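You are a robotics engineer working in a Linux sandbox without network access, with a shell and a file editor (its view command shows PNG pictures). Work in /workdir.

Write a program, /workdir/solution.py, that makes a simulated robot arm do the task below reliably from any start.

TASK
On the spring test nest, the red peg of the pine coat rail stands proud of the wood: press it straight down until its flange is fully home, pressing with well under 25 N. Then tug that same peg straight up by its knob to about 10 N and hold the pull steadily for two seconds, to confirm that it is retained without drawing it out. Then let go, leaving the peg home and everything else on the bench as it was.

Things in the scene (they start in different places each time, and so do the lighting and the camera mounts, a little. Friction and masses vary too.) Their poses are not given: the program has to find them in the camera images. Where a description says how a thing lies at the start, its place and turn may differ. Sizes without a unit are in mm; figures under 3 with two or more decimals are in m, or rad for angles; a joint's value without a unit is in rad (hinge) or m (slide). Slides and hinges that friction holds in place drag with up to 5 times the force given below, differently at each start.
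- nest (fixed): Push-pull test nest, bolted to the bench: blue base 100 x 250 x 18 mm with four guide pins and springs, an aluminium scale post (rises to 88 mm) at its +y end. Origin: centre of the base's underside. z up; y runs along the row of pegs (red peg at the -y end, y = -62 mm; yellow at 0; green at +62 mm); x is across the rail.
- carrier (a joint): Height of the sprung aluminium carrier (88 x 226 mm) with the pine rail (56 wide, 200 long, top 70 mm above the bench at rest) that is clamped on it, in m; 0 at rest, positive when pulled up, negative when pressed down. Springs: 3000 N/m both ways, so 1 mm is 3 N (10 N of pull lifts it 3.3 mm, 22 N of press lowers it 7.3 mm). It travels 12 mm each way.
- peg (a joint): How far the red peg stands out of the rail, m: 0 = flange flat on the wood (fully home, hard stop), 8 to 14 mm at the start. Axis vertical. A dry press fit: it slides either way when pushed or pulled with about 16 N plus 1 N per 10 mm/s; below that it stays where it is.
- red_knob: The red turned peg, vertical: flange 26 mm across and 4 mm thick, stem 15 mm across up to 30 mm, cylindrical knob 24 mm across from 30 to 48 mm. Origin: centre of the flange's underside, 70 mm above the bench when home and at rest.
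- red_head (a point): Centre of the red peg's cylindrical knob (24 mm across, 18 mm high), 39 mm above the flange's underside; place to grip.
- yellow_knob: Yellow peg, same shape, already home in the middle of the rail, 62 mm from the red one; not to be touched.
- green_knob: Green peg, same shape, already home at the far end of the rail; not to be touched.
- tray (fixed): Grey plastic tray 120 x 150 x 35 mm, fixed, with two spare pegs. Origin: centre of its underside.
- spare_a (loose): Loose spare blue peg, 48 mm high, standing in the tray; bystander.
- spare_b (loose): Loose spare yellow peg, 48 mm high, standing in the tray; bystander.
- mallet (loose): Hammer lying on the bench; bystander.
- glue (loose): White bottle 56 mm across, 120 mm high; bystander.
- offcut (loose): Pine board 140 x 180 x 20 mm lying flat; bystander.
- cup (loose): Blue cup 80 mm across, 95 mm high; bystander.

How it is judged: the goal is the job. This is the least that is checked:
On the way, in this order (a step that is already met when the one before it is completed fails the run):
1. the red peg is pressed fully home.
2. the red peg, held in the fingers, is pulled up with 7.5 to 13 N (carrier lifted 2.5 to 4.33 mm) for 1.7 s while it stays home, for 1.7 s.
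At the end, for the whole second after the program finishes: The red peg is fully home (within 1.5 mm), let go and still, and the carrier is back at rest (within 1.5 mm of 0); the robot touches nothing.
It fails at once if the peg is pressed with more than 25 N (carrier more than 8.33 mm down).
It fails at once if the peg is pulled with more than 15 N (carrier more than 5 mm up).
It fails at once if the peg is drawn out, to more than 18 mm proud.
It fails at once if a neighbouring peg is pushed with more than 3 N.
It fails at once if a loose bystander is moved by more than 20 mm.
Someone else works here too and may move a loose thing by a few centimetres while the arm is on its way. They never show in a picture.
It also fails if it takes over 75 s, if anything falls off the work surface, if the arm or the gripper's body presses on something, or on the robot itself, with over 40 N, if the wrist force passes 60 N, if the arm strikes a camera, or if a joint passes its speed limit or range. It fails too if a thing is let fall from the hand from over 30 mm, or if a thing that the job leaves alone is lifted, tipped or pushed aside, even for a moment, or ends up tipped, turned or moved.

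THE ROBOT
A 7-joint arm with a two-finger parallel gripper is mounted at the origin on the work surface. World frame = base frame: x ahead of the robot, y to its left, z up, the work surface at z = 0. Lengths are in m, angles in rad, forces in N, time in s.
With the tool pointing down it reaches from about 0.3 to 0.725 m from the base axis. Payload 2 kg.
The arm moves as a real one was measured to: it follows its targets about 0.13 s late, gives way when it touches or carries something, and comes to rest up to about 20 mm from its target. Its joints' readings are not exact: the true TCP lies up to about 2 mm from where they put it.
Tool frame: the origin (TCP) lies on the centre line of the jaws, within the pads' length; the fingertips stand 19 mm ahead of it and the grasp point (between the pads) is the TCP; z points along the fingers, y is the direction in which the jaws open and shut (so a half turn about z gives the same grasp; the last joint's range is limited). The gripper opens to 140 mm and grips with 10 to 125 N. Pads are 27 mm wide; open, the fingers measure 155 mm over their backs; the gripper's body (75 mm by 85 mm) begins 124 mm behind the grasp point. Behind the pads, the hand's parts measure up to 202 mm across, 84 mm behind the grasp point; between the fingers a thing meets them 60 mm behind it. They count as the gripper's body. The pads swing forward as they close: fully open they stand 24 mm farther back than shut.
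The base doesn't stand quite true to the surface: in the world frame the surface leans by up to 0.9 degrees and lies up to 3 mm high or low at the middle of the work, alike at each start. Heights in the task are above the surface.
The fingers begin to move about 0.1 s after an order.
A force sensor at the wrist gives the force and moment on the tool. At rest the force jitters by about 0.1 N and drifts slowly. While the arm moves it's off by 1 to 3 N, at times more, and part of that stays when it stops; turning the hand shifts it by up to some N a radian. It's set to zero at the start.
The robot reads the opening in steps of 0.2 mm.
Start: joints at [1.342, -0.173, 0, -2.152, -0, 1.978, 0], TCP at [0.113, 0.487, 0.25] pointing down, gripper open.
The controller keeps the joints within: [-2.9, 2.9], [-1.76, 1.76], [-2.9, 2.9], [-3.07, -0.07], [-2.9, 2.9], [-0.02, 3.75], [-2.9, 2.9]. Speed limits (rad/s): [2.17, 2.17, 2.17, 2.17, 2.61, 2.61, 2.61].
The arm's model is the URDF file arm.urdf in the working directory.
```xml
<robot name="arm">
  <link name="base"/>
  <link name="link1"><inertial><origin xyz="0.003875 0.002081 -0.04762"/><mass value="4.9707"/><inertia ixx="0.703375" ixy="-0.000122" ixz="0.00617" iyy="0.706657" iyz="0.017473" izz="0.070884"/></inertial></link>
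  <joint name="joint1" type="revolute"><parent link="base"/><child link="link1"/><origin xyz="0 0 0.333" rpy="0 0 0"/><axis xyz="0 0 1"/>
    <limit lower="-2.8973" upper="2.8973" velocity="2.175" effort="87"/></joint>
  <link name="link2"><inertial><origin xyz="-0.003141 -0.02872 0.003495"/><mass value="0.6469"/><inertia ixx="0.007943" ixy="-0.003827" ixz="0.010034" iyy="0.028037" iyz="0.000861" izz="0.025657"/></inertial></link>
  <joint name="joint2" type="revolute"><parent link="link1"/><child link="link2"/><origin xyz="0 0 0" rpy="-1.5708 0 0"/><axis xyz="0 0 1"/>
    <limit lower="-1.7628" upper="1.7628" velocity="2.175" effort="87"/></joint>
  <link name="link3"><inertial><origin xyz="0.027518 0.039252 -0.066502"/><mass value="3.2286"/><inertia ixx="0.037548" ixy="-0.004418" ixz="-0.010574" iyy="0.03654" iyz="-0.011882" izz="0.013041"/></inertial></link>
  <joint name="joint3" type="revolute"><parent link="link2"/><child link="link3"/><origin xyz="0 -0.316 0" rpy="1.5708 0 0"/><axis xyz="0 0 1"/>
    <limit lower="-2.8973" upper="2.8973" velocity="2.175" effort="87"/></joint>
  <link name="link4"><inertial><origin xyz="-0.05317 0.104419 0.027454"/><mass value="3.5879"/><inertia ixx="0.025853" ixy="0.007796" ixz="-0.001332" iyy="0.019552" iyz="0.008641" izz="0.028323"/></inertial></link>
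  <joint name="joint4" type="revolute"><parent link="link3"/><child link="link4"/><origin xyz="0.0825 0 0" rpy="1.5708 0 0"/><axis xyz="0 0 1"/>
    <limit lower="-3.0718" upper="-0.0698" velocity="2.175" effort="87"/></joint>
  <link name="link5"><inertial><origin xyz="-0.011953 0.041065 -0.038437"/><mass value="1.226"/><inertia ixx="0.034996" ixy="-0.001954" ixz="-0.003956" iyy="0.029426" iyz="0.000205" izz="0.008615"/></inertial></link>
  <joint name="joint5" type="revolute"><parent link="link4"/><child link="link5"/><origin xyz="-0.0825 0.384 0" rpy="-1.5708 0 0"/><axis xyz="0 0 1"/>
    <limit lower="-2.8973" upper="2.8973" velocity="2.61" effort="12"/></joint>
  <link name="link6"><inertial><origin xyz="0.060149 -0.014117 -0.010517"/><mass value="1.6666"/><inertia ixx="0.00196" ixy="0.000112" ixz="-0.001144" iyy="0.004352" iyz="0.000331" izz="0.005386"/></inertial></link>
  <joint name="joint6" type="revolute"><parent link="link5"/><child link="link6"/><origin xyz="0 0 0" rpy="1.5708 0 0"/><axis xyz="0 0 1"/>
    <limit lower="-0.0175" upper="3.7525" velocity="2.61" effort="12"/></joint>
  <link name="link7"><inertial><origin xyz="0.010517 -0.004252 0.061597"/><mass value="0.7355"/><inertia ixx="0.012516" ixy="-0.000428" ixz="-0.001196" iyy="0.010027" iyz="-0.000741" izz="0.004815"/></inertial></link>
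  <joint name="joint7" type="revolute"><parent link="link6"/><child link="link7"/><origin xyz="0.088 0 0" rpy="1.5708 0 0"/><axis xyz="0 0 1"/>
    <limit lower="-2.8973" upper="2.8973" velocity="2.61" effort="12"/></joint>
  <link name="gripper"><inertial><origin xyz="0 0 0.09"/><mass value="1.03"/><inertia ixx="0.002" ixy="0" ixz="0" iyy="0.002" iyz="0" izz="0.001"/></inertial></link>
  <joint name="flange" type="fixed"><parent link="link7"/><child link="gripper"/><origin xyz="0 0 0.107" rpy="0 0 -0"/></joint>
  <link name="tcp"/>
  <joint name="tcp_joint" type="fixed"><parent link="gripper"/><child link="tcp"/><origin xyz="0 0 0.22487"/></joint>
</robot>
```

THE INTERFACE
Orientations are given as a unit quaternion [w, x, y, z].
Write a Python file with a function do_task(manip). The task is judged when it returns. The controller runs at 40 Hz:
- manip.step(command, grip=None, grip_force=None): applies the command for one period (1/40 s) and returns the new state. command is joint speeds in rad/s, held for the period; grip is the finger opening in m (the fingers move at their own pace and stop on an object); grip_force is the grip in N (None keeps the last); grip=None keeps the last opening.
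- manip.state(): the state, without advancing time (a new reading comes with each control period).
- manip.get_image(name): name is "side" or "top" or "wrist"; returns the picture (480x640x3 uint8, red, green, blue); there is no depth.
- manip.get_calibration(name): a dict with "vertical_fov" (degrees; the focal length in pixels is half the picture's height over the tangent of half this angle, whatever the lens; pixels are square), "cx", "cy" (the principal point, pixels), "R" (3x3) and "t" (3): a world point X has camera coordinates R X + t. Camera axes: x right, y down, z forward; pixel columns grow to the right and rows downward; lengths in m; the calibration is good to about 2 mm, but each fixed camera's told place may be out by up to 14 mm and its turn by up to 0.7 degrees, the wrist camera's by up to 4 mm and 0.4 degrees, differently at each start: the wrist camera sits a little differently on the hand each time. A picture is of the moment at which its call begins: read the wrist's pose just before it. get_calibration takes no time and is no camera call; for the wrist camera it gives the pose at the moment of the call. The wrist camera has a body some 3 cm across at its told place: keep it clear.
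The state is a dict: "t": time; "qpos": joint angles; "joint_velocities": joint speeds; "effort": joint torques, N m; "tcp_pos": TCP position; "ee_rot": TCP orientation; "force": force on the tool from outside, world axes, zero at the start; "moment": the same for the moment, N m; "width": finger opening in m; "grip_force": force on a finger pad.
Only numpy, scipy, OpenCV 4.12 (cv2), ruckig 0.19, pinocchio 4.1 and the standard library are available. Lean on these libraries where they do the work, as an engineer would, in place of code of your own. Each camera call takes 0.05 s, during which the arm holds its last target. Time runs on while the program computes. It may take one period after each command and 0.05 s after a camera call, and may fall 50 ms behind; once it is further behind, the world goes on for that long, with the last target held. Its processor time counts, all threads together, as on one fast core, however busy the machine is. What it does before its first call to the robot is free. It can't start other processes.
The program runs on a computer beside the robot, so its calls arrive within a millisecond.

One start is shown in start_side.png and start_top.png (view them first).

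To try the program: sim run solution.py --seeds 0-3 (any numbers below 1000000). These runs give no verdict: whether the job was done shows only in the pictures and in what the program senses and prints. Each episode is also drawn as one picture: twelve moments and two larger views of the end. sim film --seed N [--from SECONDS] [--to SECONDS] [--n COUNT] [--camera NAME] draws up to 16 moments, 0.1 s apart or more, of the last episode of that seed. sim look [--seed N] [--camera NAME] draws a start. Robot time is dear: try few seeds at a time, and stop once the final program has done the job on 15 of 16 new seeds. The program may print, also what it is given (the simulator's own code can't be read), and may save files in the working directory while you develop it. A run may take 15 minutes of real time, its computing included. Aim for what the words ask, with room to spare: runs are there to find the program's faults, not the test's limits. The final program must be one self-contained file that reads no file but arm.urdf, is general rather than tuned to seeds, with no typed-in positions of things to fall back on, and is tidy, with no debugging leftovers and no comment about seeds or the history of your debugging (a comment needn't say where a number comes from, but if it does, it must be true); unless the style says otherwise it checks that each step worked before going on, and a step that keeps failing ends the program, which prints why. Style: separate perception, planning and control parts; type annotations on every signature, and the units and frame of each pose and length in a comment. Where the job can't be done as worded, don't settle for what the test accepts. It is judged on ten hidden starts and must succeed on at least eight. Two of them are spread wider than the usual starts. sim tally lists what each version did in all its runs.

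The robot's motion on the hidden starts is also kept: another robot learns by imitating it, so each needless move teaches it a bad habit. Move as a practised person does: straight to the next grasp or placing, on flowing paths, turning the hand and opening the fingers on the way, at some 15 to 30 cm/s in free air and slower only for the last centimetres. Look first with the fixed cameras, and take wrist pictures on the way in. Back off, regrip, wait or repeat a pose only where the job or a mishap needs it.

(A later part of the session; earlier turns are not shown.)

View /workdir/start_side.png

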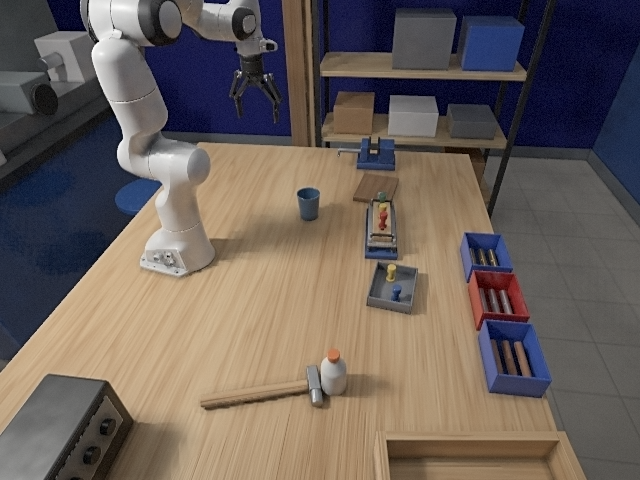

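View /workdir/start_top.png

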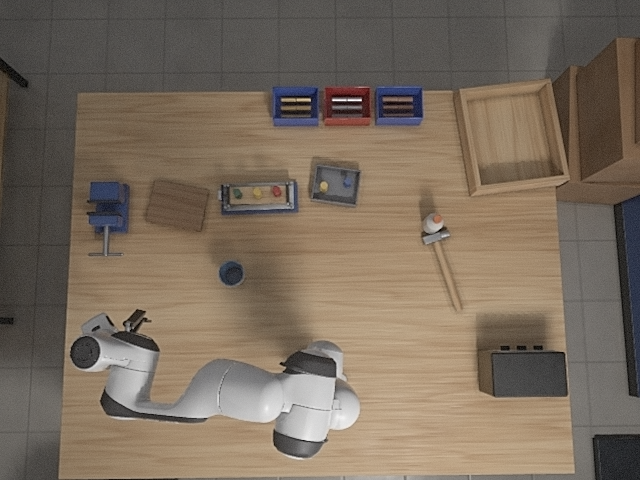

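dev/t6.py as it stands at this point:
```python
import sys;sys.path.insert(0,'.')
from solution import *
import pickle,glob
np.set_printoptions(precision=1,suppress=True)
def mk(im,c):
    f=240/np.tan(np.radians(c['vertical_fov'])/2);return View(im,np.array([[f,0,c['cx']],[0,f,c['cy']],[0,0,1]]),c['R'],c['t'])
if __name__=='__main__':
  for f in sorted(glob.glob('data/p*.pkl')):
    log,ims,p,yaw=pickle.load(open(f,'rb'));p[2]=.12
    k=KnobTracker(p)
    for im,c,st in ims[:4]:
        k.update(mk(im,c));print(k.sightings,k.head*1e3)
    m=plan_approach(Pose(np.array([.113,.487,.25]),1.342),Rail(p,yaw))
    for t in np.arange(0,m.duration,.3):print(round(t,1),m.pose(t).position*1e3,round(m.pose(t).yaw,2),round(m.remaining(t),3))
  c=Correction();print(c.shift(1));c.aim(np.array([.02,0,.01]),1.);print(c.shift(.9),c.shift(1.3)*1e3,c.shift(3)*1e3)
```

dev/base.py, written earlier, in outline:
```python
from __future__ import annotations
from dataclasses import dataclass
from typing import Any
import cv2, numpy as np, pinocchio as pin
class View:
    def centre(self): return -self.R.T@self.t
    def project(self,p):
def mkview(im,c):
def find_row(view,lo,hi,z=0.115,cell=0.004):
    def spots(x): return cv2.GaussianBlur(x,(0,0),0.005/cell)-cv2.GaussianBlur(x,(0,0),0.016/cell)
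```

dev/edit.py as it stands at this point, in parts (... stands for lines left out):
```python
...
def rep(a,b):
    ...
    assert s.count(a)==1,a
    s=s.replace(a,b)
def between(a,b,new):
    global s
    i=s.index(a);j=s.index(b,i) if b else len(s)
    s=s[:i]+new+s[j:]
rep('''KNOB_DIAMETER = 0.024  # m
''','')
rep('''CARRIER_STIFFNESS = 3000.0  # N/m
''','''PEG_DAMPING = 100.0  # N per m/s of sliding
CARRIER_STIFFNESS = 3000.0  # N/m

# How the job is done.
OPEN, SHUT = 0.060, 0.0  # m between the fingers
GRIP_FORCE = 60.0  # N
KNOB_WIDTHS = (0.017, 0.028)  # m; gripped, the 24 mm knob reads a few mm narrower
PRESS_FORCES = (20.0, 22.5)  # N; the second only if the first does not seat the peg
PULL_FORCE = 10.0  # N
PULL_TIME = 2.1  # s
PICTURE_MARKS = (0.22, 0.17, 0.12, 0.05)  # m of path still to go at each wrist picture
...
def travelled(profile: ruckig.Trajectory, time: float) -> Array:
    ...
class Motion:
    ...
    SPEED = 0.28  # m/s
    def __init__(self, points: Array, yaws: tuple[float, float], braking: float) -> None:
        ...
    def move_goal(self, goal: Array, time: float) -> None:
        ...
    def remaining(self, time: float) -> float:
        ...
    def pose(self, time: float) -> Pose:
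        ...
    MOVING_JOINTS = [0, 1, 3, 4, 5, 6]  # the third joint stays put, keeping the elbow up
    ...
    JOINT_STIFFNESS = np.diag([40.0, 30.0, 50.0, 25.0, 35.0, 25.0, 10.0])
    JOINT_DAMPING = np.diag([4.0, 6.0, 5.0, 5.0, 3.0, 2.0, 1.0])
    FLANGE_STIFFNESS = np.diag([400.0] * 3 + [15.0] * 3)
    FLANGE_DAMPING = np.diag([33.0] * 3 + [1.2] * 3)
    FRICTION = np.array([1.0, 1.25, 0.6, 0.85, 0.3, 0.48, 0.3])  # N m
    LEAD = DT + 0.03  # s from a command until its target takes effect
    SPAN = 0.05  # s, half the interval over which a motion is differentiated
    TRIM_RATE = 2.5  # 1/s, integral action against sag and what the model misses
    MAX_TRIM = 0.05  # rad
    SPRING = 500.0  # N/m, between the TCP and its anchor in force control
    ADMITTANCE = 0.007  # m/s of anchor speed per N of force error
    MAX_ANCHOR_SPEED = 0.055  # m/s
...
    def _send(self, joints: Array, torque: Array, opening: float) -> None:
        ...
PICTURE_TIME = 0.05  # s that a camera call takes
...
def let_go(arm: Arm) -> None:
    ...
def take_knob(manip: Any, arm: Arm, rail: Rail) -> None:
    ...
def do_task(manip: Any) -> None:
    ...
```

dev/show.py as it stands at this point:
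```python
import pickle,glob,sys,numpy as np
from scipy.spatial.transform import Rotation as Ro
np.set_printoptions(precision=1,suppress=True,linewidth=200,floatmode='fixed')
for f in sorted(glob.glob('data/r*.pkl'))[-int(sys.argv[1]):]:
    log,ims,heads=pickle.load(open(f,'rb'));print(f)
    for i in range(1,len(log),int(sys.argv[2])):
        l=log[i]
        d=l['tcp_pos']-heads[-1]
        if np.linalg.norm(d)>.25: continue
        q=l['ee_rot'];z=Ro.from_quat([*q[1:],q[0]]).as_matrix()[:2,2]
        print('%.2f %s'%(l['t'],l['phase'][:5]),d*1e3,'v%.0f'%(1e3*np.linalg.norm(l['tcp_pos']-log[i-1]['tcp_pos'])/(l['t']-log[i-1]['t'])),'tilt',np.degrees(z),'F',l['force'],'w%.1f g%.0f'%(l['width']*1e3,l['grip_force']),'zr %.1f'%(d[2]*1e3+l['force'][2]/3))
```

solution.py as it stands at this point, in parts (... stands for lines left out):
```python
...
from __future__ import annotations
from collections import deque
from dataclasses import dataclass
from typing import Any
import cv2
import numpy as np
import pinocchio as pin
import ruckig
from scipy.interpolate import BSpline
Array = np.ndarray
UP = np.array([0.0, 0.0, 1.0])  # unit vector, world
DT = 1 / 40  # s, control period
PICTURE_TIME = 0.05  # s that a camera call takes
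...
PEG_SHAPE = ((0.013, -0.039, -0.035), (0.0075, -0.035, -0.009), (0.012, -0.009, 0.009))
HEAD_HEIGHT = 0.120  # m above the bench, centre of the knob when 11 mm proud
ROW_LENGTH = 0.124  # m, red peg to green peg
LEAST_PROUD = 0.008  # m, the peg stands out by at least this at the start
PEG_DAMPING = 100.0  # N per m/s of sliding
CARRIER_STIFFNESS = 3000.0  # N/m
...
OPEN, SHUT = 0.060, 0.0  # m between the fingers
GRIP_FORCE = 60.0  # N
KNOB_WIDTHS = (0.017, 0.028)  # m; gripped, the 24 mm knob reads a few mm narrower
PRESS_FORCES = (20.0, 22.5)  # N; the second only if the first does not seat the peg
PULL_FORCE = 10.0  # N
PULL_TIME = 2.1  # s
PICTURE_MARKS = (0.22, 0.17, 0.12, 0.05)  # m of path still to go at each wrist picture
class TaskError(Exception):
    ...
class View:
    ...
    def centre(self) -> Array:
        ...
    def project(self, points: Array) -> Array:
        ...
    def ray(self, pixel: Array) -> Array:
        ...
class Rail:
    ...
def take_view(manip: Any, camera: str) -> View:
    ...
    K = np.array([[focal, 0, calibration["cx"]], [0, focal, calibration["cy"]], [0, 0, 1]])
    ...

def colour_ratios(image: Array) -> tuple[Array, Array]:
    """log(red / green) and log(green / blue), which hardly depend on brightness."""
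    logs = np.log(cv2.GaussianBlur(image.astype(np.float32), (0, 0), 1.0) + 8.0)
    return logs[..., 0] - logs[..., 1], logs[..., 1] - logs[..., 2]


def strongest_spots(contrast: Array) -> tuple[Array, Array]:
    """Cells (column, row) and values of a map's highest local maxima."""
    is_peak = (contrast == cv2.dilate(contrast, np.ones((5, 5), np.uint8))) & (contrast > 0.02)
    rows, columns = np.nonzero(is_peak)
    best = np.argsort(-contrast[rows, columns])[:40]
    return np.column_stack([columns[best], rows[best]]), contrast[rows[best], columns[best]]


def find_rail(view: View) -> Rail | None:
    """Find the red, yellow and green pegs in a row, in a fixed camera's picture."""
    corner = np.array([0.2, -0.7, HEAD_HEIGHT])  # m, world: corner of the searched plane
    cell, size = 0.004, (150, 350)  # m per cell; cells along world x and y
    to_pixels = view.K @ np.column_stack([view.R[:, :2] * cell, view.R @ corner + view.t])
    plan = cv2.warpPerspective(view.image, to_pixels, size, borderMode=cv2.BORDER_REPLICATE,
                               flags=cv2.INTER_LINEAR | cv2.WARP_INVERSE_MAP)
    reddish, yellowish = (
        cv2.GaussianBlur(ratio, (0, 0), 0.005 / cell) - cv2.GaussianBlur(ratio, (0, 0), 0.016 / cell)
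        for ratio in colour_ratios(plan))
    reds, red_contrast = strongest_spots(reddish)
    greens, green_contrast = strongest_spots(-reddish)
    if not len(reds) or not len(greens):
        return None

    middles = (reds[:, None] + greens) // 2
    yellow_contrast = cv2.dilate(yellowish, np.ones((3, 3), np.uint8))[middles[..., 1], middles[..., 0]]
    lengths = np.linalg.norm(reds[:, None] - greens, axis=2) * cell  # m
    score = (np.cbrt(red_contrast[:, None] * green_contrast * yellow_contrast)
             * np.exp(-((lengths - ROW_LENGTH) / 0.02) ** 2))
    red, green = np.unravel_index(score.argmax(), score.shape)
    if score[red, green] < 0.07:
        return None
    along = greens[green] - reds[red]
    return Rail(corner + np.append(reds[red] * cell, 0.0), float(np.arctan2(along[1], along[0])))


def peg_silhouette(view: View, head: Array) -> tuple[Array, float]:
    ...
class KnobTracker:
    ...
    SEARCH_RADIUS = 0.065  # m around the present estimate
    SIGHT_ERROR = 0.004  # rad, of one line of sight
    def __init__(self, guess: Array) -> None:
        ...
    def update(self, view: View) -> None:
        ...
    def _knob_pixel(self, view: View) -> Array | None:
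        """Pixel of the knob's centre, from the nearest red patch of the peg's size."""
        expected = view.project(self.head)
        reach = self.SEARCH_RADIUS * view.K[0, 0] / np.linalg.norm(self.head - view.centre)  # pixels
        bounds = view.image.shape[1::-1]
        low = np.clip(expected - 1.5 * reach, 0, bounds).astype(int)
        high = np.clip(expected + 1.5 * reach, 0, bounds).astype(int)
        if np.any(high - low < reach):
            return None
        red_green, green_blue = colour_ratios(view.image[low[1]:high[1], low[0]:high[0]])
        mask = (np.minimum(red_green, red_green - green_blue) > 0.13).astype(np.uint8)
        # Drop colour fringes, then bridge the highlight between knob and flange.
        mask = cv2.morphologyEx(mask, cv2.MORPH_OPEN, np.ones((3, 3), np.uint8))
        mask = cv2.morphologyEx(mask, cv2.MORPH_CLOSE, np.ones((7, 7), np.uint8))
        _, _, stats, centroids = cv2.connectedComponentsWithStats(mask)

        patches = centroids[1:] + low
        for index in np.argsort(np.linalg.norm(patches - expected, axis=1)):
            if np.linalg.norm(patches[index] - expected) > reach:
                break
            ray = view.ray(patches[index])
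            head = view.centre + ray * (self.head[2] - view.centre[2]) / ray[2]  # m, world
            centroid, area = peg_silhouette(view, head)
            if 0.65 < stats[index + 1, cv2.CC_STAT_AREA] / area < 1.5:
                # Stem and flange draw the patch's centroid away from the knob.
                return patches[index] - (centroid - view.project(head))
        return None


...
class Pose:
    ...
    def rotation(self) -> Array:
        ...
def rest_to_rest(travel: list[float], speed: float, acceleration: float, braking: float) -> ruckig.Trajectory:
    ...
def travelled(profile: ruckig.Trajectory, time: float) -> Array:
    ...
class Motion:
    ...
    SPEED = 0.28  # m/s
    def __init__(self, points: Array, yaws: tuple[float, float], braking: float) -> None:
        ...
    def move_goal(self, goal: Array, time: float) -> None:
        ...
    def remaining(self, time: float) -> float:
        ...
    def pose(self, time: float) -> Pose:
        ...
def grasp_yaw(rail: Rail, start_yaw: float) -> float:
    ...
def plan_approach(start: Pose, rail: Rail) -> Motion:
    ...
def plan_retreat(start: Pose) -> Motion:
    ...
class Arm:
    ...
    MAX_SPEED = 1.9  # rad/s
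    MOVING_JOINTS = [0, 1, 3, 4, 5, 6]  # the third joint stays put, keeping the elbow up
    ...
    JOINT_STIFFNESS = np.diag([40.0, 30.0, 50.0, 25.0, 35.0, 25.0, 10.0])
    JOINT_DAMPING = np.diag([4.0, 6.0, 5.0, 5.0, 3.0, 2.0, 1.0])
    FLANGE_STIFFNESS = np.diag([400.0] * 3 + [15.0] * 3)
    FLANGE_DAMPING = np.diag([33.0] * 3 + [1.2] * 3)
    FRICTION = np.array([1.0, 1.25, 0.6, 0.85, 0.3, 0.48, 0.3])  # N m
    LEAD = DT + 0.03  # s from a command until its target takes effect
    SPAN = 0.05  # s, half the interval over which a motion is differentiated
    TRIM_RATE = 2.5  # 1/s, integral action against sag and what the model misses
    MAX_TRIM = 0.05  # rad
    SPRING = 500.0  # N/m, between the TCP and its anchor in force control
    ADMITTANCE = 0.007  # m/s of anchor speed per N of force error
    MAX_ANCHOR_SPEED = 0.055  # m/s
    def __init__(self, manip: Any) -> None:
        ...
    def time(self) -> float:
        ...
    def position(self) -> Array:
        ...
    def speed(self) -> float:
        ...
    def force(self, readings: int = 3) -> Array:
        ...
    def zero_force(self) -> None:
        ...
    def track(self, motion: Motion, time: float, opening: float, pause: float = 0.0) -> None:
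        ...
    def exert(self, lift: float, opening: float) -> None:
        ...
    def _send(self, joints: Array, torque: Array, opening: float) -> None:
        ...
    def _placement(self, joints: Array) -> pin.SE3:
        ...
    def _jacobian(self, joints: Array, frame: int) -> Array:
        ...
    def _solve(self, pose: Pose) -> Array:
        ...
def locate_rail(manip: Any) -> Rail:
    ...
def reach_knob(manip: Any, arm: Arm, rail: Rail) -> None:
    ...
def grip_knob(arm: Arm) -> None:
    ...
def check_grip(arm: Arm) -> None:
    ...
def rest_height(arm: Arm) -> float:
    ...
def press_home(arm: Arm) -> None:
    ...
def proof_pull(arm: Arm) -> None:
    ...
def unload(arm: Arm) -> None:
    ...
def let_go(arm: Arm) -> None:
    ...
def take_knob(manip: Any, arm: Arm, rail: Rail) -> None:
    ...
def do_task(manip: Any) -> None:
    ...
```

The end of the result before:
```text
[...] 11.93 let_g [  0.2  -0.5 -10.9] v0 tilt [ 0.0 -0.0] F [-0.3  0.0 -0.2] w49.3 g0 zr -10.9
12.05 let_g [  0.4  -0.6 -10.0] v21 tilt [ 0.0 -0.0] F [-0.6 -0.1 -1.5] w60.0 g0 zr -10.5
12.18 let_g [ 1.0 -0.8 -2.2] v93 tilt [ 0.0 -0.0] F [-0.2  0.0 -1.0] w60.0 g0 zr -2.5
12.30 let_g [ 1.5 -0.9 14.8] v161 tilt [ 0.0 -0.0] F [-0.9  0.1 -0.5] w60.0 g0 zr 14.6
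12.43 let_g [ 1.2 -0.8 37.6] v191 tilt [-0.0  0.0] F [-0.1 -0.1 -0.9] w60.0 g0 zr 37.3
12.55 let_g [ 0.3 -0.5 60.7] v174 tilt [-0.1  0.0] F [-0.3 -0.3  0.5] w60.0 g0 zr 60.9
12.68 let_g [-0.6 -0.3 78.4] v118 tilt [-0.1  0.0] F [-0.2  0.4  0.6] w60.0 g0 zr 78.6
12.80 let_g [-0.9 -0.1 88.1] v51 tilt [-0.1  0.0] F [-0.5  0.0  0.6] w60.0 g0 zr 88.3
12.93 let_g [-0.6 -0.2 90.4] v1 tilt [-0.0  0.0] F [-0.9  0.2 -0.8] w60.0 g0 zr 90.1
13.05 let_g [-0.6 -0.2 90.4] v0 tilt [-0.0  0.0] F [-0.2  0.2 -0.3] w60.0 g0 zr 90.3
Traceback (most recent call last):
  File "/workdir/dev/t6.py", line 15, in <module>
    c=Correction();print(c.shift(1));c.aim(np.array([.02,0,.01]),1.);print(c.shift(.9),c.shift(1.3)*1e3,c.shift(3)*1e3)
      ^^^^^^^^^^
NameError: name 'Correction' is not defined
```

```bash
cd /workdir; mkdir -p looks; for s in $(seq 100 159); do f=$(sim look --seed $s --camera top | awk '{print $2}'); mv $f looks/top_$s.png; done
cat > dev/t8.py <<'E'
import sys;sys.path.insert(0,'.');sys.path.insert(0,'dev')
from t6 import *
import base,solution
np.set_printoptions(precision=3,suppress=True,linewidth=200)
c=pickle.load(open(sorted(glob.glob('data/s*.pkl'))[0],'rb'))['top'][1]
T=[];S=[]
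for f in sorted(glob.glob('looks/top*')):
    im=cv2.imread(f)[...,::-1].copy();v=mk(im,c);r=find_rail(v)
    S.append([*r.head[:2],np.hypot(*r.head[:2]),r.heading,*base.find_row(v,np.array([.2,-.7]),np.array([.8,.7]),.12)[2][:2]])
    for p in (r.head,r.head+.124*np.array([np.cos(r.heading),np.sin(r.heading),0])): cv2.circle(im,tuple(v.project(p).astype(int).tolist()),7,(255,255,255))
    u=v.project(r.head);T.append(cv2.getRectSubPix(im,(140,110),(u[0]-15,u[1])))
S=np.array(S);print(S.min(0),S.max(0),(S[:,4]/S[:,5]).min())
cv2.imwrite('pics/t.png',np.vstack([np.hstack(T[i:i+10]) for i in range(0,60,10)])[...,::-1])
class Fake:
    def __init__(s): s.q=np.array([1.342,-.173,0,-2.152,0,1.978,0]);s.v=[];s.Q=[]
    def state(s): return dict(t=0,qpos=s.q,force=np.zeros(3),tcp_pos=np.array([.1133,.4865,.2498]))
for x,y in [(.35,0),(.33,.2),(.4,-.45),(.55,-.47),(.73,0),(.6,.35),(.35,-.3)]:
  for h in (.3,1.57,2.5,2.9,-1.57):
    a=Arm(Fake());m=plan_approach(Pose(a.position,a.yaw),Rail(np.array([x,y,.12]),h))
    ts=np.arange(0,m.duration,DT);Q=np.array([a._solve(m.pose(t)) for t in ts]);P=np.array([m.pose(t).position for t in ts])
    print(x,y,h,'yaw%.2f T%.1f rmin%.2f vmax%.2f'%(a.yaw,m.duration,np.hypot(*P[:,:2].T).min(),np.abs(np.diff(Q,axis=0)).max()/DT),'lim%.2f q4max%.2f'%(min((Q-a._model.lowerPositionLimit).min(),(a._model.upperPositionLimit-Q).min()),Q[:,3].max()))
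E
python dev/t8.py
```

View /workdir/pics/t.png

```text
[ 0.416 -0.364  0.425  0.785  0.116  0.056] [0.696 0.212 0.714 2.221 0.183 0.111] 1.3078311415407482
0.35 0 0.3 yaw0.30 T3.6 rmin0.32 vmax0.86 lim0.27 q4max-2.15
0.35 0 1.57 yaw1.57 T3.6 rmin0.32 vmax1.01 lim0.27 q4max-2.15
0.35 0 2.5 yaw2.50 T3.6 rmin0.32 vmax1.68 lim0.27 q4max-2.15
0.35 0 2.9 yaw2.60 T3.6 rmin0.32 vmax1.76 lim0.27 q4max-2.15
0.35 0 -1.57 yaw1.57 T3.6 rmin0.32 vmax1.02 lim0.27 q4max-2.15
0.33 0.2 0.3 yaw0.30 T2.9 rmin0.38 vmax0.66 lim0.37 q4max-2.15
0.33 0.2 1.57 yaw1.57 T2.9 rmin0.38 vmax0.91 lim0.37 q4max-2.15
0.33 0.2 2.5 yaw2.50 T2.9 rmin0.38 vmax1.90 lim0.37 q4max-2.15
0.33 0.2 2.9 yaw2.90 T2.9 rmin0.38 vmax2.32 lim0.37 q4max-2.15
0.33 0.2 -1.57 yaw1.57 T2.9 rmin0.38 vmax0.91 lim0.37 q4max-2.15
0.4 -0.45 0.3 yaw0.30 T5.3 rmin0.35 vmax0.80 lim0.50 q4max-1.86
0.4 -0.45 1.57 yaw1.57 T5.3 rmin0.35 vmax0.89 lim0.48 q4max-1.86
0.4 -0.45 2.5 yaw-0.64 T5.3 rmin0.35 vmax0.80 lim0.50 q4max-1.86
0.4 -0.45 2.9 yaw-0.24 T5.3 rmin0.35 vmax0.80 lim0.50 q4max-1.86
0.4 -0.45 -1.57 yaw1.57 T5.3 rmin0.35 vmax0.90 lim0.48 q4max-1.86
0.55 -0.47 0.3 yaw0.30 T5.4 rmin0.35 vmax0.94 lim0.51 q4max-1.25
0.55 -0.47 1.57 yaw1.57 T5.4 rmin0.35 vmax0.94 lim0.51 q4max-1.25
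0.55 -0.47 2.5 yaw-0.64 T5.4 rmin0.35 vmax0.94 lim0.51 q4max-1.25
0.55 -0.47 2.9 yaw-0.24 T5.4 rmin0.35 vmax0.94 lim0.51 q4max-1.25
0.55 -0.47 -1.57 yaw1.57 T5.4 rmin0.35 vmax0.94 lim0.51 q4max-1.25
0.73 0 0.3 yaw0.30 T4.5 rmin0.45 vmax0.92 lim0.77 q4max-1.20
0.73 0 1.57 yaw1.57 T4.5 rmin0.45 vmax0.92 lim0.77 q4max-1.20
0.73 0 2.5 yaw2.50 T4.5 rmin0.45 vmax1.22 lim0.40 q4max-1.20
0.73 0 2.9 yaw2.60 T4.5 rmin0.45 vmax1.27 lim0.30 q4max-1.20
0.73 0 -1.57 yaw1.57 T4.5 rmin0.45 vmax0.92 lim0.77 q4max-1.20
0.6 0.35 0.3 yaw0.30 T3.5 rmin0.50 vmax0.69 lim0.92 q4max-1.43
0.6 0.35 1.57 yaw1.57 T3.5 rmin0.50 vmax0.69 lim0.92 q4max-1.43
0.6 0.35 2.5 yaw2.50 T3.5 rmin0.50 vmax1.41 lim0.92 q4max-1.43
0.6 0.35 2.9 yaw2.90 T3.5 rmin0.50 vmax1.73 lim0.53 q4max-1.43
0.6 0.35 -1.57 yaw1.57 T3.5 rmin0.50 vmax0.69 lim0.92 q4max-1.43
0.35 -0.3 0.3 yaw0.30 T4.7 rmin0.37 vmax0.75 lim0.56 q4max-2.15
0.35 -0.3 1.57 yaw1.57 T4.7 rmin0.37 vmax0.86 lim0.56 q4max-2.15
0.35 -0.3 2.5 yaw-0.64 T4.7 rmin0.37 vmax0.75 lim0.56 q4max-2.15
0.35 -0.3 2.9 yaw-0.24 T4.7 rmin0.37 vmax0.75 lim0.56 q4max-2.15
0.35 -0.3 -1.57 yaw1.57 T4.7 rmin0.37 vmax0.86 lim0.56 q4max-2.15
```

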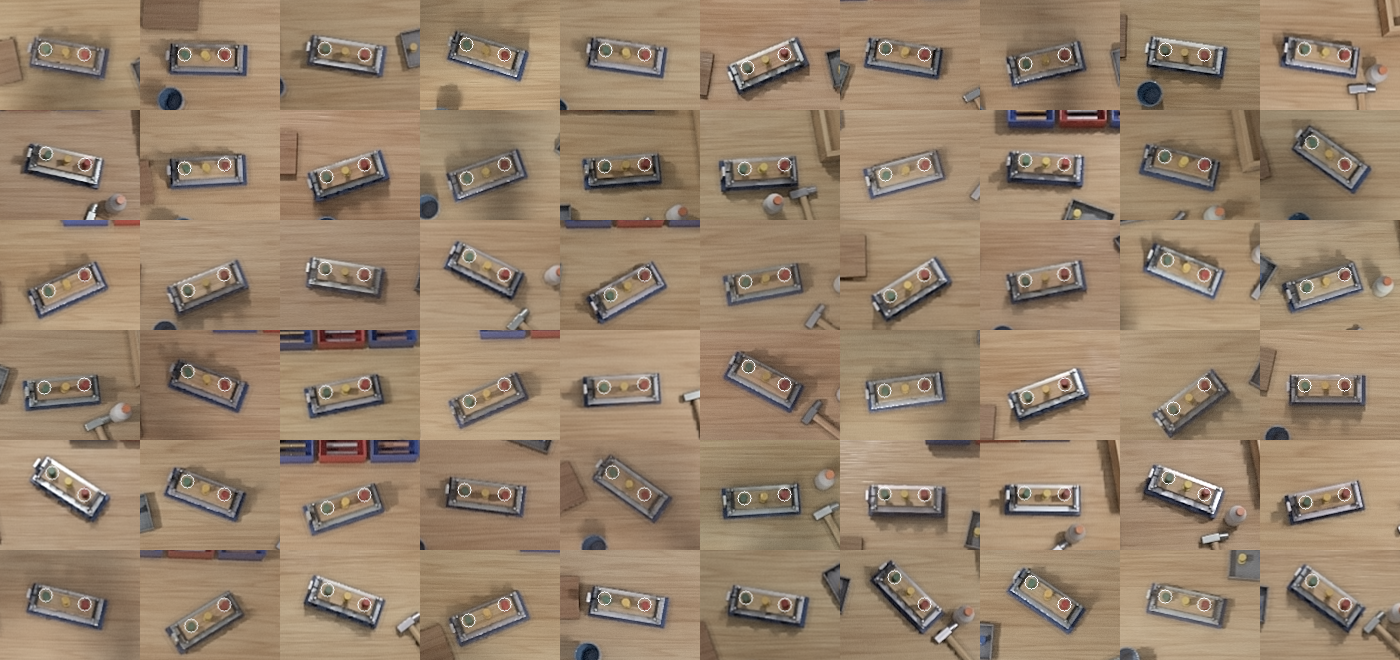

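```bash
cd /workdir; cat > dev/t9.py <<'E'
import sys;sys.path.insert(0,'.');sys.path.insert(0,'dev')
from t6 import *
np.set_printoptions(precision=3,suppress=True,linewidth=200)
def run(view,mode):
    corner=np.array([.2,-.7,.12]);cell=.004
    H=view.K@np.column_stack([view.R[:,:2]*cell,view.R@corner+view.t])
    plan=cv2.warpPerspective(view.image,H,(150,350),borderMode=cv2.BORDER_REPLICATE,flags=cv2.INTER_LINEAR|cv2.WARP_INVERSE_MAP)
    a,b=colour_ratios(plan);sp=lambda x:cv2.GaussianBlur(x,(0,0),1.25)-cv2.GaussianBlur(x,(0,0),4)
    if mode==0:R,G,Y=sp(a),-sp(a),sp(b)
    if mode==1:R,G,Y=sp(np.minimum(a,a-b)),sp(np.minimum(-a,b)),sp(b)
    if mode==2:R,G,Y=sp(np.minimum(a,a-b)),sp(b-a),sp(b)
    if mode==3:R,G,Y=sp(np.minimum(a,a-b)),np.minimum(-sp(a),sp(b-a)),sp(b)
    r,rc=strongest_spots(R);g,gc=strongest_spots(G);mid=(r[:,None]+g)//2
    y=cv2.dilate(Y,np.ones((3,3),np.uint8))[mid[...,1],mid[...,0]];L=np.linalg.norm(r[:,None]-g,axis=2)*cell
    sc=np.cbrt(rc[:,None]*gc*y)*np.exp(-((L-.124)/.02)**2);i,j=np.unravel_index(sc.argmax(),sc.shape);o=np.sort(sc.ravel())[::-1]
    return np.r_[r[i],g[j],o[0],o[1]]
D=[pickle.load(open(f,'rb')) for f in sorted(glob.glob('data/s*.pkl'))];c=D[0]['top'][1]
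V=[mk(cv2.imread(f)[...,::-1].copy(),c) for f in sorted(glob.glob('looks/top*'))]
ref=np.array([run(v,0) for v in V])
for m in range(4):
    S=np.array([run(v,m) for v in V]);print(m,np.abs(S-ref)[:,:4].max(),S[:,4].min(),S[:,5].max(),np.sort(S[:,4]/S[:,5])[:4])
    S=np.array([run(mk(*d['side']),m) for d in D]);T=np.array([run(mk(*d['top']),m) for d in D]);print('  side',np.abs(S-T)[:,:4].max(1),S[:,4],S[:,5])
log,ims,p,yaw=pickle.load(open(sorted(glob.glob('data/p*.pkl'))[1],'rb'))
a,b=colour_ratios(ims[3][0]);print('cap',a[35,482],b[35,482],'peg',a[215,320],b[215,320])
E
python dev/t9.py
```

```text
0 0.0 0.11642163865616191 0.11051051520579973 [1.308 1.394 1.402 1.416]
  side [ 12. 135.   2.   3.   2.   3.   6.   2.] [0.143 0.116 0.166 0.151 0.146 0.1   0.148 0.137] [0.102 0.111 0.105 0.11  0.107 0.079 0.114 0.097]
1 2.0 0.11882530157602057 0.1218920209810286 [1.184 1.434 1.504 1.637]
  side [12. 70.  2.  3.  2.  3.  5.  3.] [0.158 0.094 0.106 0.125 0.157 0.103 0.128 0.151] [0.111 0.089 0.098 0.102 0.147 0.068 0.101 0.096]
2 2.0 0.12479822524395635 0.09008482434474904 [1.773 1.784 1.791 1.955]
  side [ 13.   4.   7. 162.   7.   3.   5.   3.] [0.135 0.087 0.115 0.087 0.124 0.103 0.129 0.119] [0.106 0.079 0.094 0.085 0.12  0.076 0.103 0.098]
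3 2.0 0.11882036313154035 0.06646245320841586 [2.154 2.328 2.403 2.508]
  side [13.  2.  7.  4.  2.  3.  5.  3.] [0.135 0.105 0.085 0.103 0.161 0.103 0.129 0.119] [0.101 0.062 0.078 0.079 0.095 0.044 0.096 0.073]
cap 0.4044795 0.23951006 peg 0.5009208 0.036421776
```

```bash
cd /workdir; cat > dev/edit2.py <<'E'
exec(open('dev/edit.py').read().split("rep('''KNOB_D")[0])
between('    reddish, yellowish = (','    if not len(reds)','''    red_green, green_blue = colour_ratios(plan)
    reddish = spot_contrast(redness(red_green, green_blue), cell)
    greenish = np.minimum(spot_contrast(-red_green, cell), spot_contrast(green_blue - red_green, cell))
    yellowish = spot_contrast(green_blue, cell)
    reds, red_contrast = strongest_spots(reddish)
    greens, green_contrast = strongest_spots(greenish)
''')
rep('''def strongest_spots''','''def redness(red_green: Array, green_blue: Array) -> Array:
    """Positive for red; near or below zero for grey, blue, orange and wood."""
    return np.minimum(red_green, red_green - 1.5 * green_blue)


def spot_contrast(values: Array, cell: float) -> Array:
    """How far knob-sized spots stand out in a map whose cells are cell (m) wide."""
    return cv2.GaussianBlur(values, (0, 0), 0.005 / cell) - cv2.GaussianBlur(values, (0, 0), 0.016 / cell)


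def strongest_spots''')
rep('''        red_green, green_blue = colour_ratios(view.image[low[1]:high[1], low[0]:high[0]])
        mask = (np.minimum(red_green, red_green - green_blue) > 0.13).astype(np.uint8)
''','''        window = view.image[low[1]:high[1], low[0]:high[0]]
        mask = (redness(*colour_ratios(window)) > 0.1).astype(np.uint8)
''')
rep('score[red, green] < 0.07','score[red, green] < 0.075')
open('solution.py','w').write(s)
E
python dev/edit2.py; sed -i '$d' dev/t6.py; python dev/t8.py | head -1
cat > dev/t10.py <<'E'
import sys;sys.path.insert(0,'.');sys.path.insert(0,'dev')
from t6 import *
for f in sorted(glob.glob('data/r*.pkl')):
    log,ims,heads=pickle.load(open(f,'rb'));k=KnobTracker(find_rail(mk(*ims[0][1:3])).head);o=[]
    for n,im,c,st in ims[1:5]:
        v=mk(im,c);k.update(v);u=v.project(k.head);m=redness(*colour_ratios(cv2.getRectSubPix(im,(100,100),tuple(u))))
        o+=['%.2f/%.2f'%((m>.1).sum()/peg_silhouette(v,k.head)[1],m[50,50])]
    print(k.sightings,(k.head-heads[-1])*1e3,o)
E
python dev/t10.py
cat solution.py > dev/fault.py; cat >> dev/fault.py <<'E'
_u=KnobTracker._knob_pixel;_n=[0,0];_g=grip_knob
def _bad(s,v):
    _n[0]+=1
    return None if _n[0]<=3 else _u(s,v)
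KnobTracker._knob_pixel=_bad
def grip_knob(arm):
    _g(arm);_n[1]+=1
    if _n[1]==1: raise TaskError('injected')
E
cat dev/tail.py >> dev/fault.py; sim run dev/fault.py --seeds 5; python dev/show.py 1 8 | head -70
```

```text
[ 0.416 -0.364  0.425  0.809  0.116  0.056] [0.696 0.212 0.713 2.221 0.183 0.111] 1.3078311415407482
4 [ 0.2 -0.2 -0.5] ['0.85/0.31', '0.84/0.34', '0.81/0.51', '0.78/0.49']
4 [ 0.1 -0.   0.4] ['0.98/0.72', '0.94/0.67', '0.93/0.58', '0.92/0.52']
4 [ 0.1 -0.1  0.6] ['1.04/0.61', '1.00/0.61', '0.99/0.63', '0.97/0.57']
4 [0.  0.  0.3] ['0.99/0.61', '0.98/0.60', '0.96/0.61', '0.95/0.59']
seed 5: ran (20.22 s)
  peaks (forces smoothed over 0.04 s; joint_speed as a share of its limit): {'wrist_N': 19.72, 'joint_speed': 0.34}
  printed:
    head [ 560. -296.  120.] [0. 0. 0.]
    head [ 560. -296.  120.] [0. 0. 0.]
    head [ 560. -296.  120.] [0. 0. 0.]
    Backing off: the wrist camera does not find the red knob.
    head [ 565.4 -303.7  120. ] [ 5.4 -7.7 -0. ]
    head [ 565.5 -303.7  120. ] [ 0.1  0.  -0. ]
    head [ 565.7 -303.8  119.9] [ 0.2 -0.  -0.1]
    head [ 565.8 -303.8  119.8] [ 0.1 -0.  -0.1]
    At the knob, seen in 4 wrist pictures.
    Backing off: injected.
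    head [ 565.9 -303.9  119.8] [ 0.1 -0.1 -0. ]
    head [ 565.9 -303.9  119.8] [-0. -0. -0.]
    head [ 565.9 -303.9  119.8] [-0.  0.  0.]
    head [ 565.9 -303.9  119.9] [ 0.1 -0.   0. ]
    At the knob, seen in 4 wrist pictures.
    Peg home: it slid 11.7 mm against 15.8 N and stopped under 20.0 N.
    Peg retained: 9.0 to 10.1 N held for 2.1 s.
    data/r1799218278088555237.pkl
seed 5 drawn, picture: /workdir/pics/film_15_5.png
1 run
data/r1799218278088555237.pkl
3.10 reach [-68.0 172.8 130.5] v281 tilt [ 0.2 -0.0] F [-0.0  0.1  0.5] w60.0 g0 zr 130.7
3.30 reach [-48.9 121.9 130.6] v261 tilt [ 0.2 -0.1] F [ 0.2 -0.2  1.8] w60.0 g0 zr 131.2
3.55 reach [-28.0  65.3 128.9] v221 tilt [ 0.0 -0.0] F [ 0.6 -1.1  0.6] w60.0 g0 zr 129.1
3.80 reach [-12.0  22.6 109.5] v185 tilt [-0.1  0.0] F [ 0.8 -1.3  0.5] w60.0 g0 zr 109.6
4.05 let_g [-9.9 15.1 96.7] v113 tilt [-0.5  0.3] F [ 1.2 -0.8 -1.8] w60.0 g0 zr 96.1
4.25 let_g [-12.1  22.8 136.1] v232 tilt [ 0.2 -0.1] F [0.9 0.9 0.5] w60.0 g0 zr 136.3
4.45 let_g [-16.7  26.4 176.0] v164 tilt [ 0.4 -0.2] F [0.2 1.3 1.4] w60.0 g0 zr 176.4
4.65 let_g [-16.9  26.6 199.6] v83 tilt [ 0.1 -0.0] F [0.4 0.3 0.3] w60.0 g0 zr 199.7
4.85 let_g [-13.4  24.8 207.6] v23 tilt [-0.1  0.1] F [ 0.2  0.2 -0.1] w60.0 g0 zr 207.6
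5.05 let_g [-12.3  24.2 208.0] v0 tilt [-0.1  0.1] F [-0.1 -0.1 -0.3] w60.0 g0 zr 207.9
5.25 reach [-12.3  24.2 208.0] v2 tilt [-0.1  0.1] F [-0.2  0.4 -0.1] w60.0 g0 zr 208.0
5.50 reach [ -5.8  11.6 206.3] v89 tilt [ 0.1 -0.0] F [ 1.1 -1.6  3.0] w60.0 g0 zr 207.3
5.70 reach [ -0.3   3.5 172.1] v234 tilt [ 0.1 -0.0] F [ 0.8 -0.6  0.5] w60.0 g0 zr 172.3
5.95 reach [  1.6   1.0 117.1] v194 tilt [-0.0  0.0] F [-0.0 -0.1  0.1] w60.0 g0 zr 117.2
6.20 reach [ 0.2  1.7 75.7] v144 tilt [0.0 0.0] F [-0.2 -0.4 -0.2] w60.0 g0 zr 75.6
6.40 reach [-0.1  1.9 49.6] v121 tilt [ 0.1 -0.0] F [ 0.2  0.1 -0.4] w60.0 g0 zr 49.5
6.65 reach [ 0.2  1.7 23.6] v87 tilt [ 0.0 -0.0] F [1.1 0.1 0.1] w60.0 g0 zr 23.7
6.85 reach [0.3 1.1 9.5] v57 tilt [ 0.0 -0.0] F [ 0.8  0.3 -0.7] w60.0 g0 zr 9.3
7.05 reach [0.2 0.4 1.9] v24 tilt [ 0.0 -0.0] F [ 0.2 -0.2 -0.3] w60.0 g0 zr 1.8
7.25 grip_ [0.1 0.3 0.7] v1 tilt [-0.0 -0.0] F [ 0.2 -0.3  0.2] w60.0 g0 zr 0.8
7.45 grip_ [0.1 0.3 0.7] v0 tilt [-0.0 -0.0] F [ 0.1 -0.3 -0.1] w31.4 g0 zr 0.7
7.65 let_g [ 1.0 -0.2  1.1] v0 tilt [ 0.1 -0.1] F [0.9 0.6 0.8] w20.7 g62 zr 1.4
7.85 let_g [ 1.0 -0.3  1.1] v2 tilt [ 0.1 -0.1] F [ 0.3 -0.0 -0.5] w59.2 g0 zr 1.0
8.05 let_g [ 1.5 -0.5  9.7] v92 tilt [ 0.0 -0.0] F [ 1.1  0.2 -1.4] w60.0 g0 zr 9.2
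8.25 let_g [ 1.9 -0.8 39.8] v184 tilt [-0.0 -0.0] F [ 0.7  0.9 -0.4] w60.0 g0 zr 39.7
8.45 let_g [ 1.0 -0.3 76.3] v164 tilt [-0.1  0.0] F [0.7 0.3 0.4] w60.0 g0 zr 76.5
8.65 let_g [ 0.3 -0.0 98.3] v64 tilt [-0.1  0.0] F [0.7 0.3 0.8] w60.0 g0 zr 98.5
8.85 let_g [  0.7  -0.3 101.7] v0 tilt [-0.1  0.0] F [ 0.3 -0.4  0.3] w60.0 g0 zr 101.8
9.20 reach [  0.3  -0.5 100.4] v18 tilt [-0.1  0.0] F [ 0.4 -0.3  0.6] w60.0 g0 zr 100.6
9.40 reach [-0.8  0.0 85.0] v115 tilt [-0.0 -0.0] F [0.5 0.3 0.1] w60.0 g0 zr 85.0
9.60 reach [-0.7 -0.0 58.3] v135 tilt [ 0.1 -0.1] F [ 0.5 -0.7  0.8] w60.0 g0 zr 58.6
9.85 reach [-0.6 -0.1 28.7] v99 tilt [ 0.0 -0.0] F [ 0.3 -0.3  0.3] w60.0 g0 zr 28.8
10.05 reach [-0.2 -0.3 12.9] v64 tilt [ 0.0 -0.0] F [ 0.2 -0.0  0.3] w60.0 g0 zr 13.0
10.25 reach [-0.0 -0.4  3.7] v32 tilt [ 0.0 -0.0] F [ 0.3 -0.4 -0.3] w60.0 g0 zr 3.6
10.45 reach [-0.0 -0.4  1.0] v0 tilt [-0.0 -0.0] F [0.6 0.0 0.4] w60.0 g0 zr 1.1
10.65 grip_ [-0.0 -0.4  1.0] v0 tilt [-0.0 -0.0] F [ 0.2  0.1 -0.4] w44.0 g0 zr 0.9
10.85 press [ 0.7 -0.9  1.3] v0 tilt [ 0.1 -0.1] F [1.0 0.6 1.2] w20.6 g62 zr 1.7
11.05 press [ 0.5 -0.7  0.8] v9 tilt [ 0.1 -0.1] F [ 2.6 -0.4  2.8] w20.6 g62 zr 1.7
11.25 press [ 0.5 -0.7 -0.8] v9 tilt [ 0.0 -0.0] F [ 1.8 -0.5  6.9] w20.6 g63 zr 1.5
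11.45 press [ 0.5 -0.6 -2.5] v8 tilt [-0.0 -0.0] F [ 0.7 -0.1 11.6] w20.6 g63 zr 1.3
11.65 press [ 0.4 -0.6 -4.2] v8 tilt [-0.1  0.0] F [ 0.8  0.0 15.9] w20.6 g63 zr 1.1
11.85 press [ 0.4 -0.6 -5.9] v12 tilt [-0.2  0.1] F [ 0.2 -0.1 17.2] w20.6 g64 zr -0.2
12.05 press [ 0.5 -0.6 -8.9] v16 tilt [-0.2  0.1] F [ 0.3  0.3 17.5] w20.6 g64 zr -3.1
12.25 press [  0.6  -0.6 -12.2] v17 tilt [-0.3  0.1] F [ 0.4  0.2 17.4] w20.6 g64 zr -6.4
12.45 press [  0.6  -0.6 -15.5] v17 tilt [-0.4  0.2] F [ 0.3 -0.2 17.1] w20.6 g64 zr -9.8
12.65 press [  0.6  -0.6 -16.6] v0 tilt [-0.4  0.2] F [-0.4  0.2 19.8] w20.6 g64 zr -10.0
12.85 proof [  0.6  -0.6 -16.6] v0 tilt [-0.4  0.2] F [-0.4  0.3 19.8] w20.6 g64 zr -10.0
13.05 proof [  0.8  -0.7 -15.7] v8 tilt [-0.3  0.1] F [-2.6  1.6 17.5] w20.6 g64 zr -9.9
13.25 proof [  0.8  -0.7 -14.1] v9 tilt [-0.3  0.1] F [-1.0  0.4 12.7] w20.6 g63 zr -9.9
13.45 proof [  0.8  -0.7 -12.4] v8 tilt [-0.2  0.1] F [0.1 0.0 8.1] w20.6 g63 zr -9.7
13.65 proof [  0.8  -0.7 -10.7] v8 tilt [-0.2  0.1] F [ 0.4 -0.3  3.3] w20.6 g62 zr -9.6
13.85 proof [ 0.9 -0.8 -9.0] v9 tilt [-0.1  0.0] F [ 0.4 -0.2 -1.3] w20.6 g62 zr -9.5
14.05 proof [ 1.0 -0.8 -7.4] v8 tilt [-0.0 -0.0] F [ 0.8 -0.5 -5.7] w20.6 g61 zr -9.3
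14.25 proof [ 1.1 -0.8 -6.4] v3 tilt [ 0.0 -0.0] F [ 0.8 -0.6 -8.1] w20.6 g61 zr -9.1
14.45 proof [ 1.1 -0.9 -6.0] v2 tilt [ 0.0 -0.0] F [ 0.2 -0.3 -9.3] w20.6 g61 zr -9.1
14.65 proof [ 1.1 -0.9 -5.8] v1 tilt [ 0.0 -0.0] F [ 0.7 -0.3 -9.6] w20.6 g61 zr -9.0
14.85 proof [ 1.1 -0.9 -5.7] v0 tilt [ 0.0 -0.0] F [  0.4  -0.0 -10.1] w20.6 g61 zr -9.1
15.05 proof [ 1.1 -0.9 -5.7] v0 tilt [ 0.0 -0.0] F [  0.3  -0.2 -10.0] w20.6 g61 zr -9.0
15.25 proof [ 1.1 -0.9 -5.7] v0 tilt [ 0.0 -0.0] F [  0.0  -0.1 -10.0] w20.6 g61 zr -9.0
15.45 proof [ 1.1 -0.9 -5.7] v0 tilt [ 0.0 -0.0] F [  0.5  -0.0 -10.2] w20.6 g61 zr -9.1
15.65 proof [ 1.1 -0.9 -5.7] v0 tilt [ 0.0 -0.0] F [  0.5   0.0 -10.2] w20.6 g61 zr -9.1
15.85 proof [ 1.1 -0.9 -5.7] v0 tilt [ 0.0 -0.0] F [  0.5  -0.1 -10.1] w20.6 g61 zr -9.0
16.05 proof [ 1.1 -0.9 -5.7] v0 tilt [ 0.0 -0.0] F [  0.4   0.1 -10.3] w20.6 g61 zr -9.1
16.25 proof [ 1.1 -0.9 -5.7] v0 tilt [ 0.0 -0.0] F [  0.2  -0.0 -10.2] w20.6 g61 zr -9.0
16.45 proof [ 1.1 -0.9 -5.7] v0 tilt [ 0.0 -0.0] F [  0.4   0.0 -10.1] w20.6 g61 zr -9.0
16.65 proof [ 1.1 -0.9 -5.7] v1 tilt [ 0.0 -0.0] F [  0.7   0.1 -10.1] w20.6 g61 zr -9.0
16.85 proof [ 0.9 -0.8 -5.9] v4 tilt [ 0.0 -0.0] F [ 2.3 -1.0 -9.6] w20.6 g61 zr -9.1
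17.05 proof [ 0.9 -0.8 -7.5] v9 tilt [-0.0  0.0] F [ 2.2 -0.9 -5.2] w20.6 g61 zr -9.2
17.25 proof [ 0.9 -0.8 -8.5] v3 tilt [-0.1  0.0] F [ 1.0 -0.2 -2.1] w20.6 g62 zr -9.2
```

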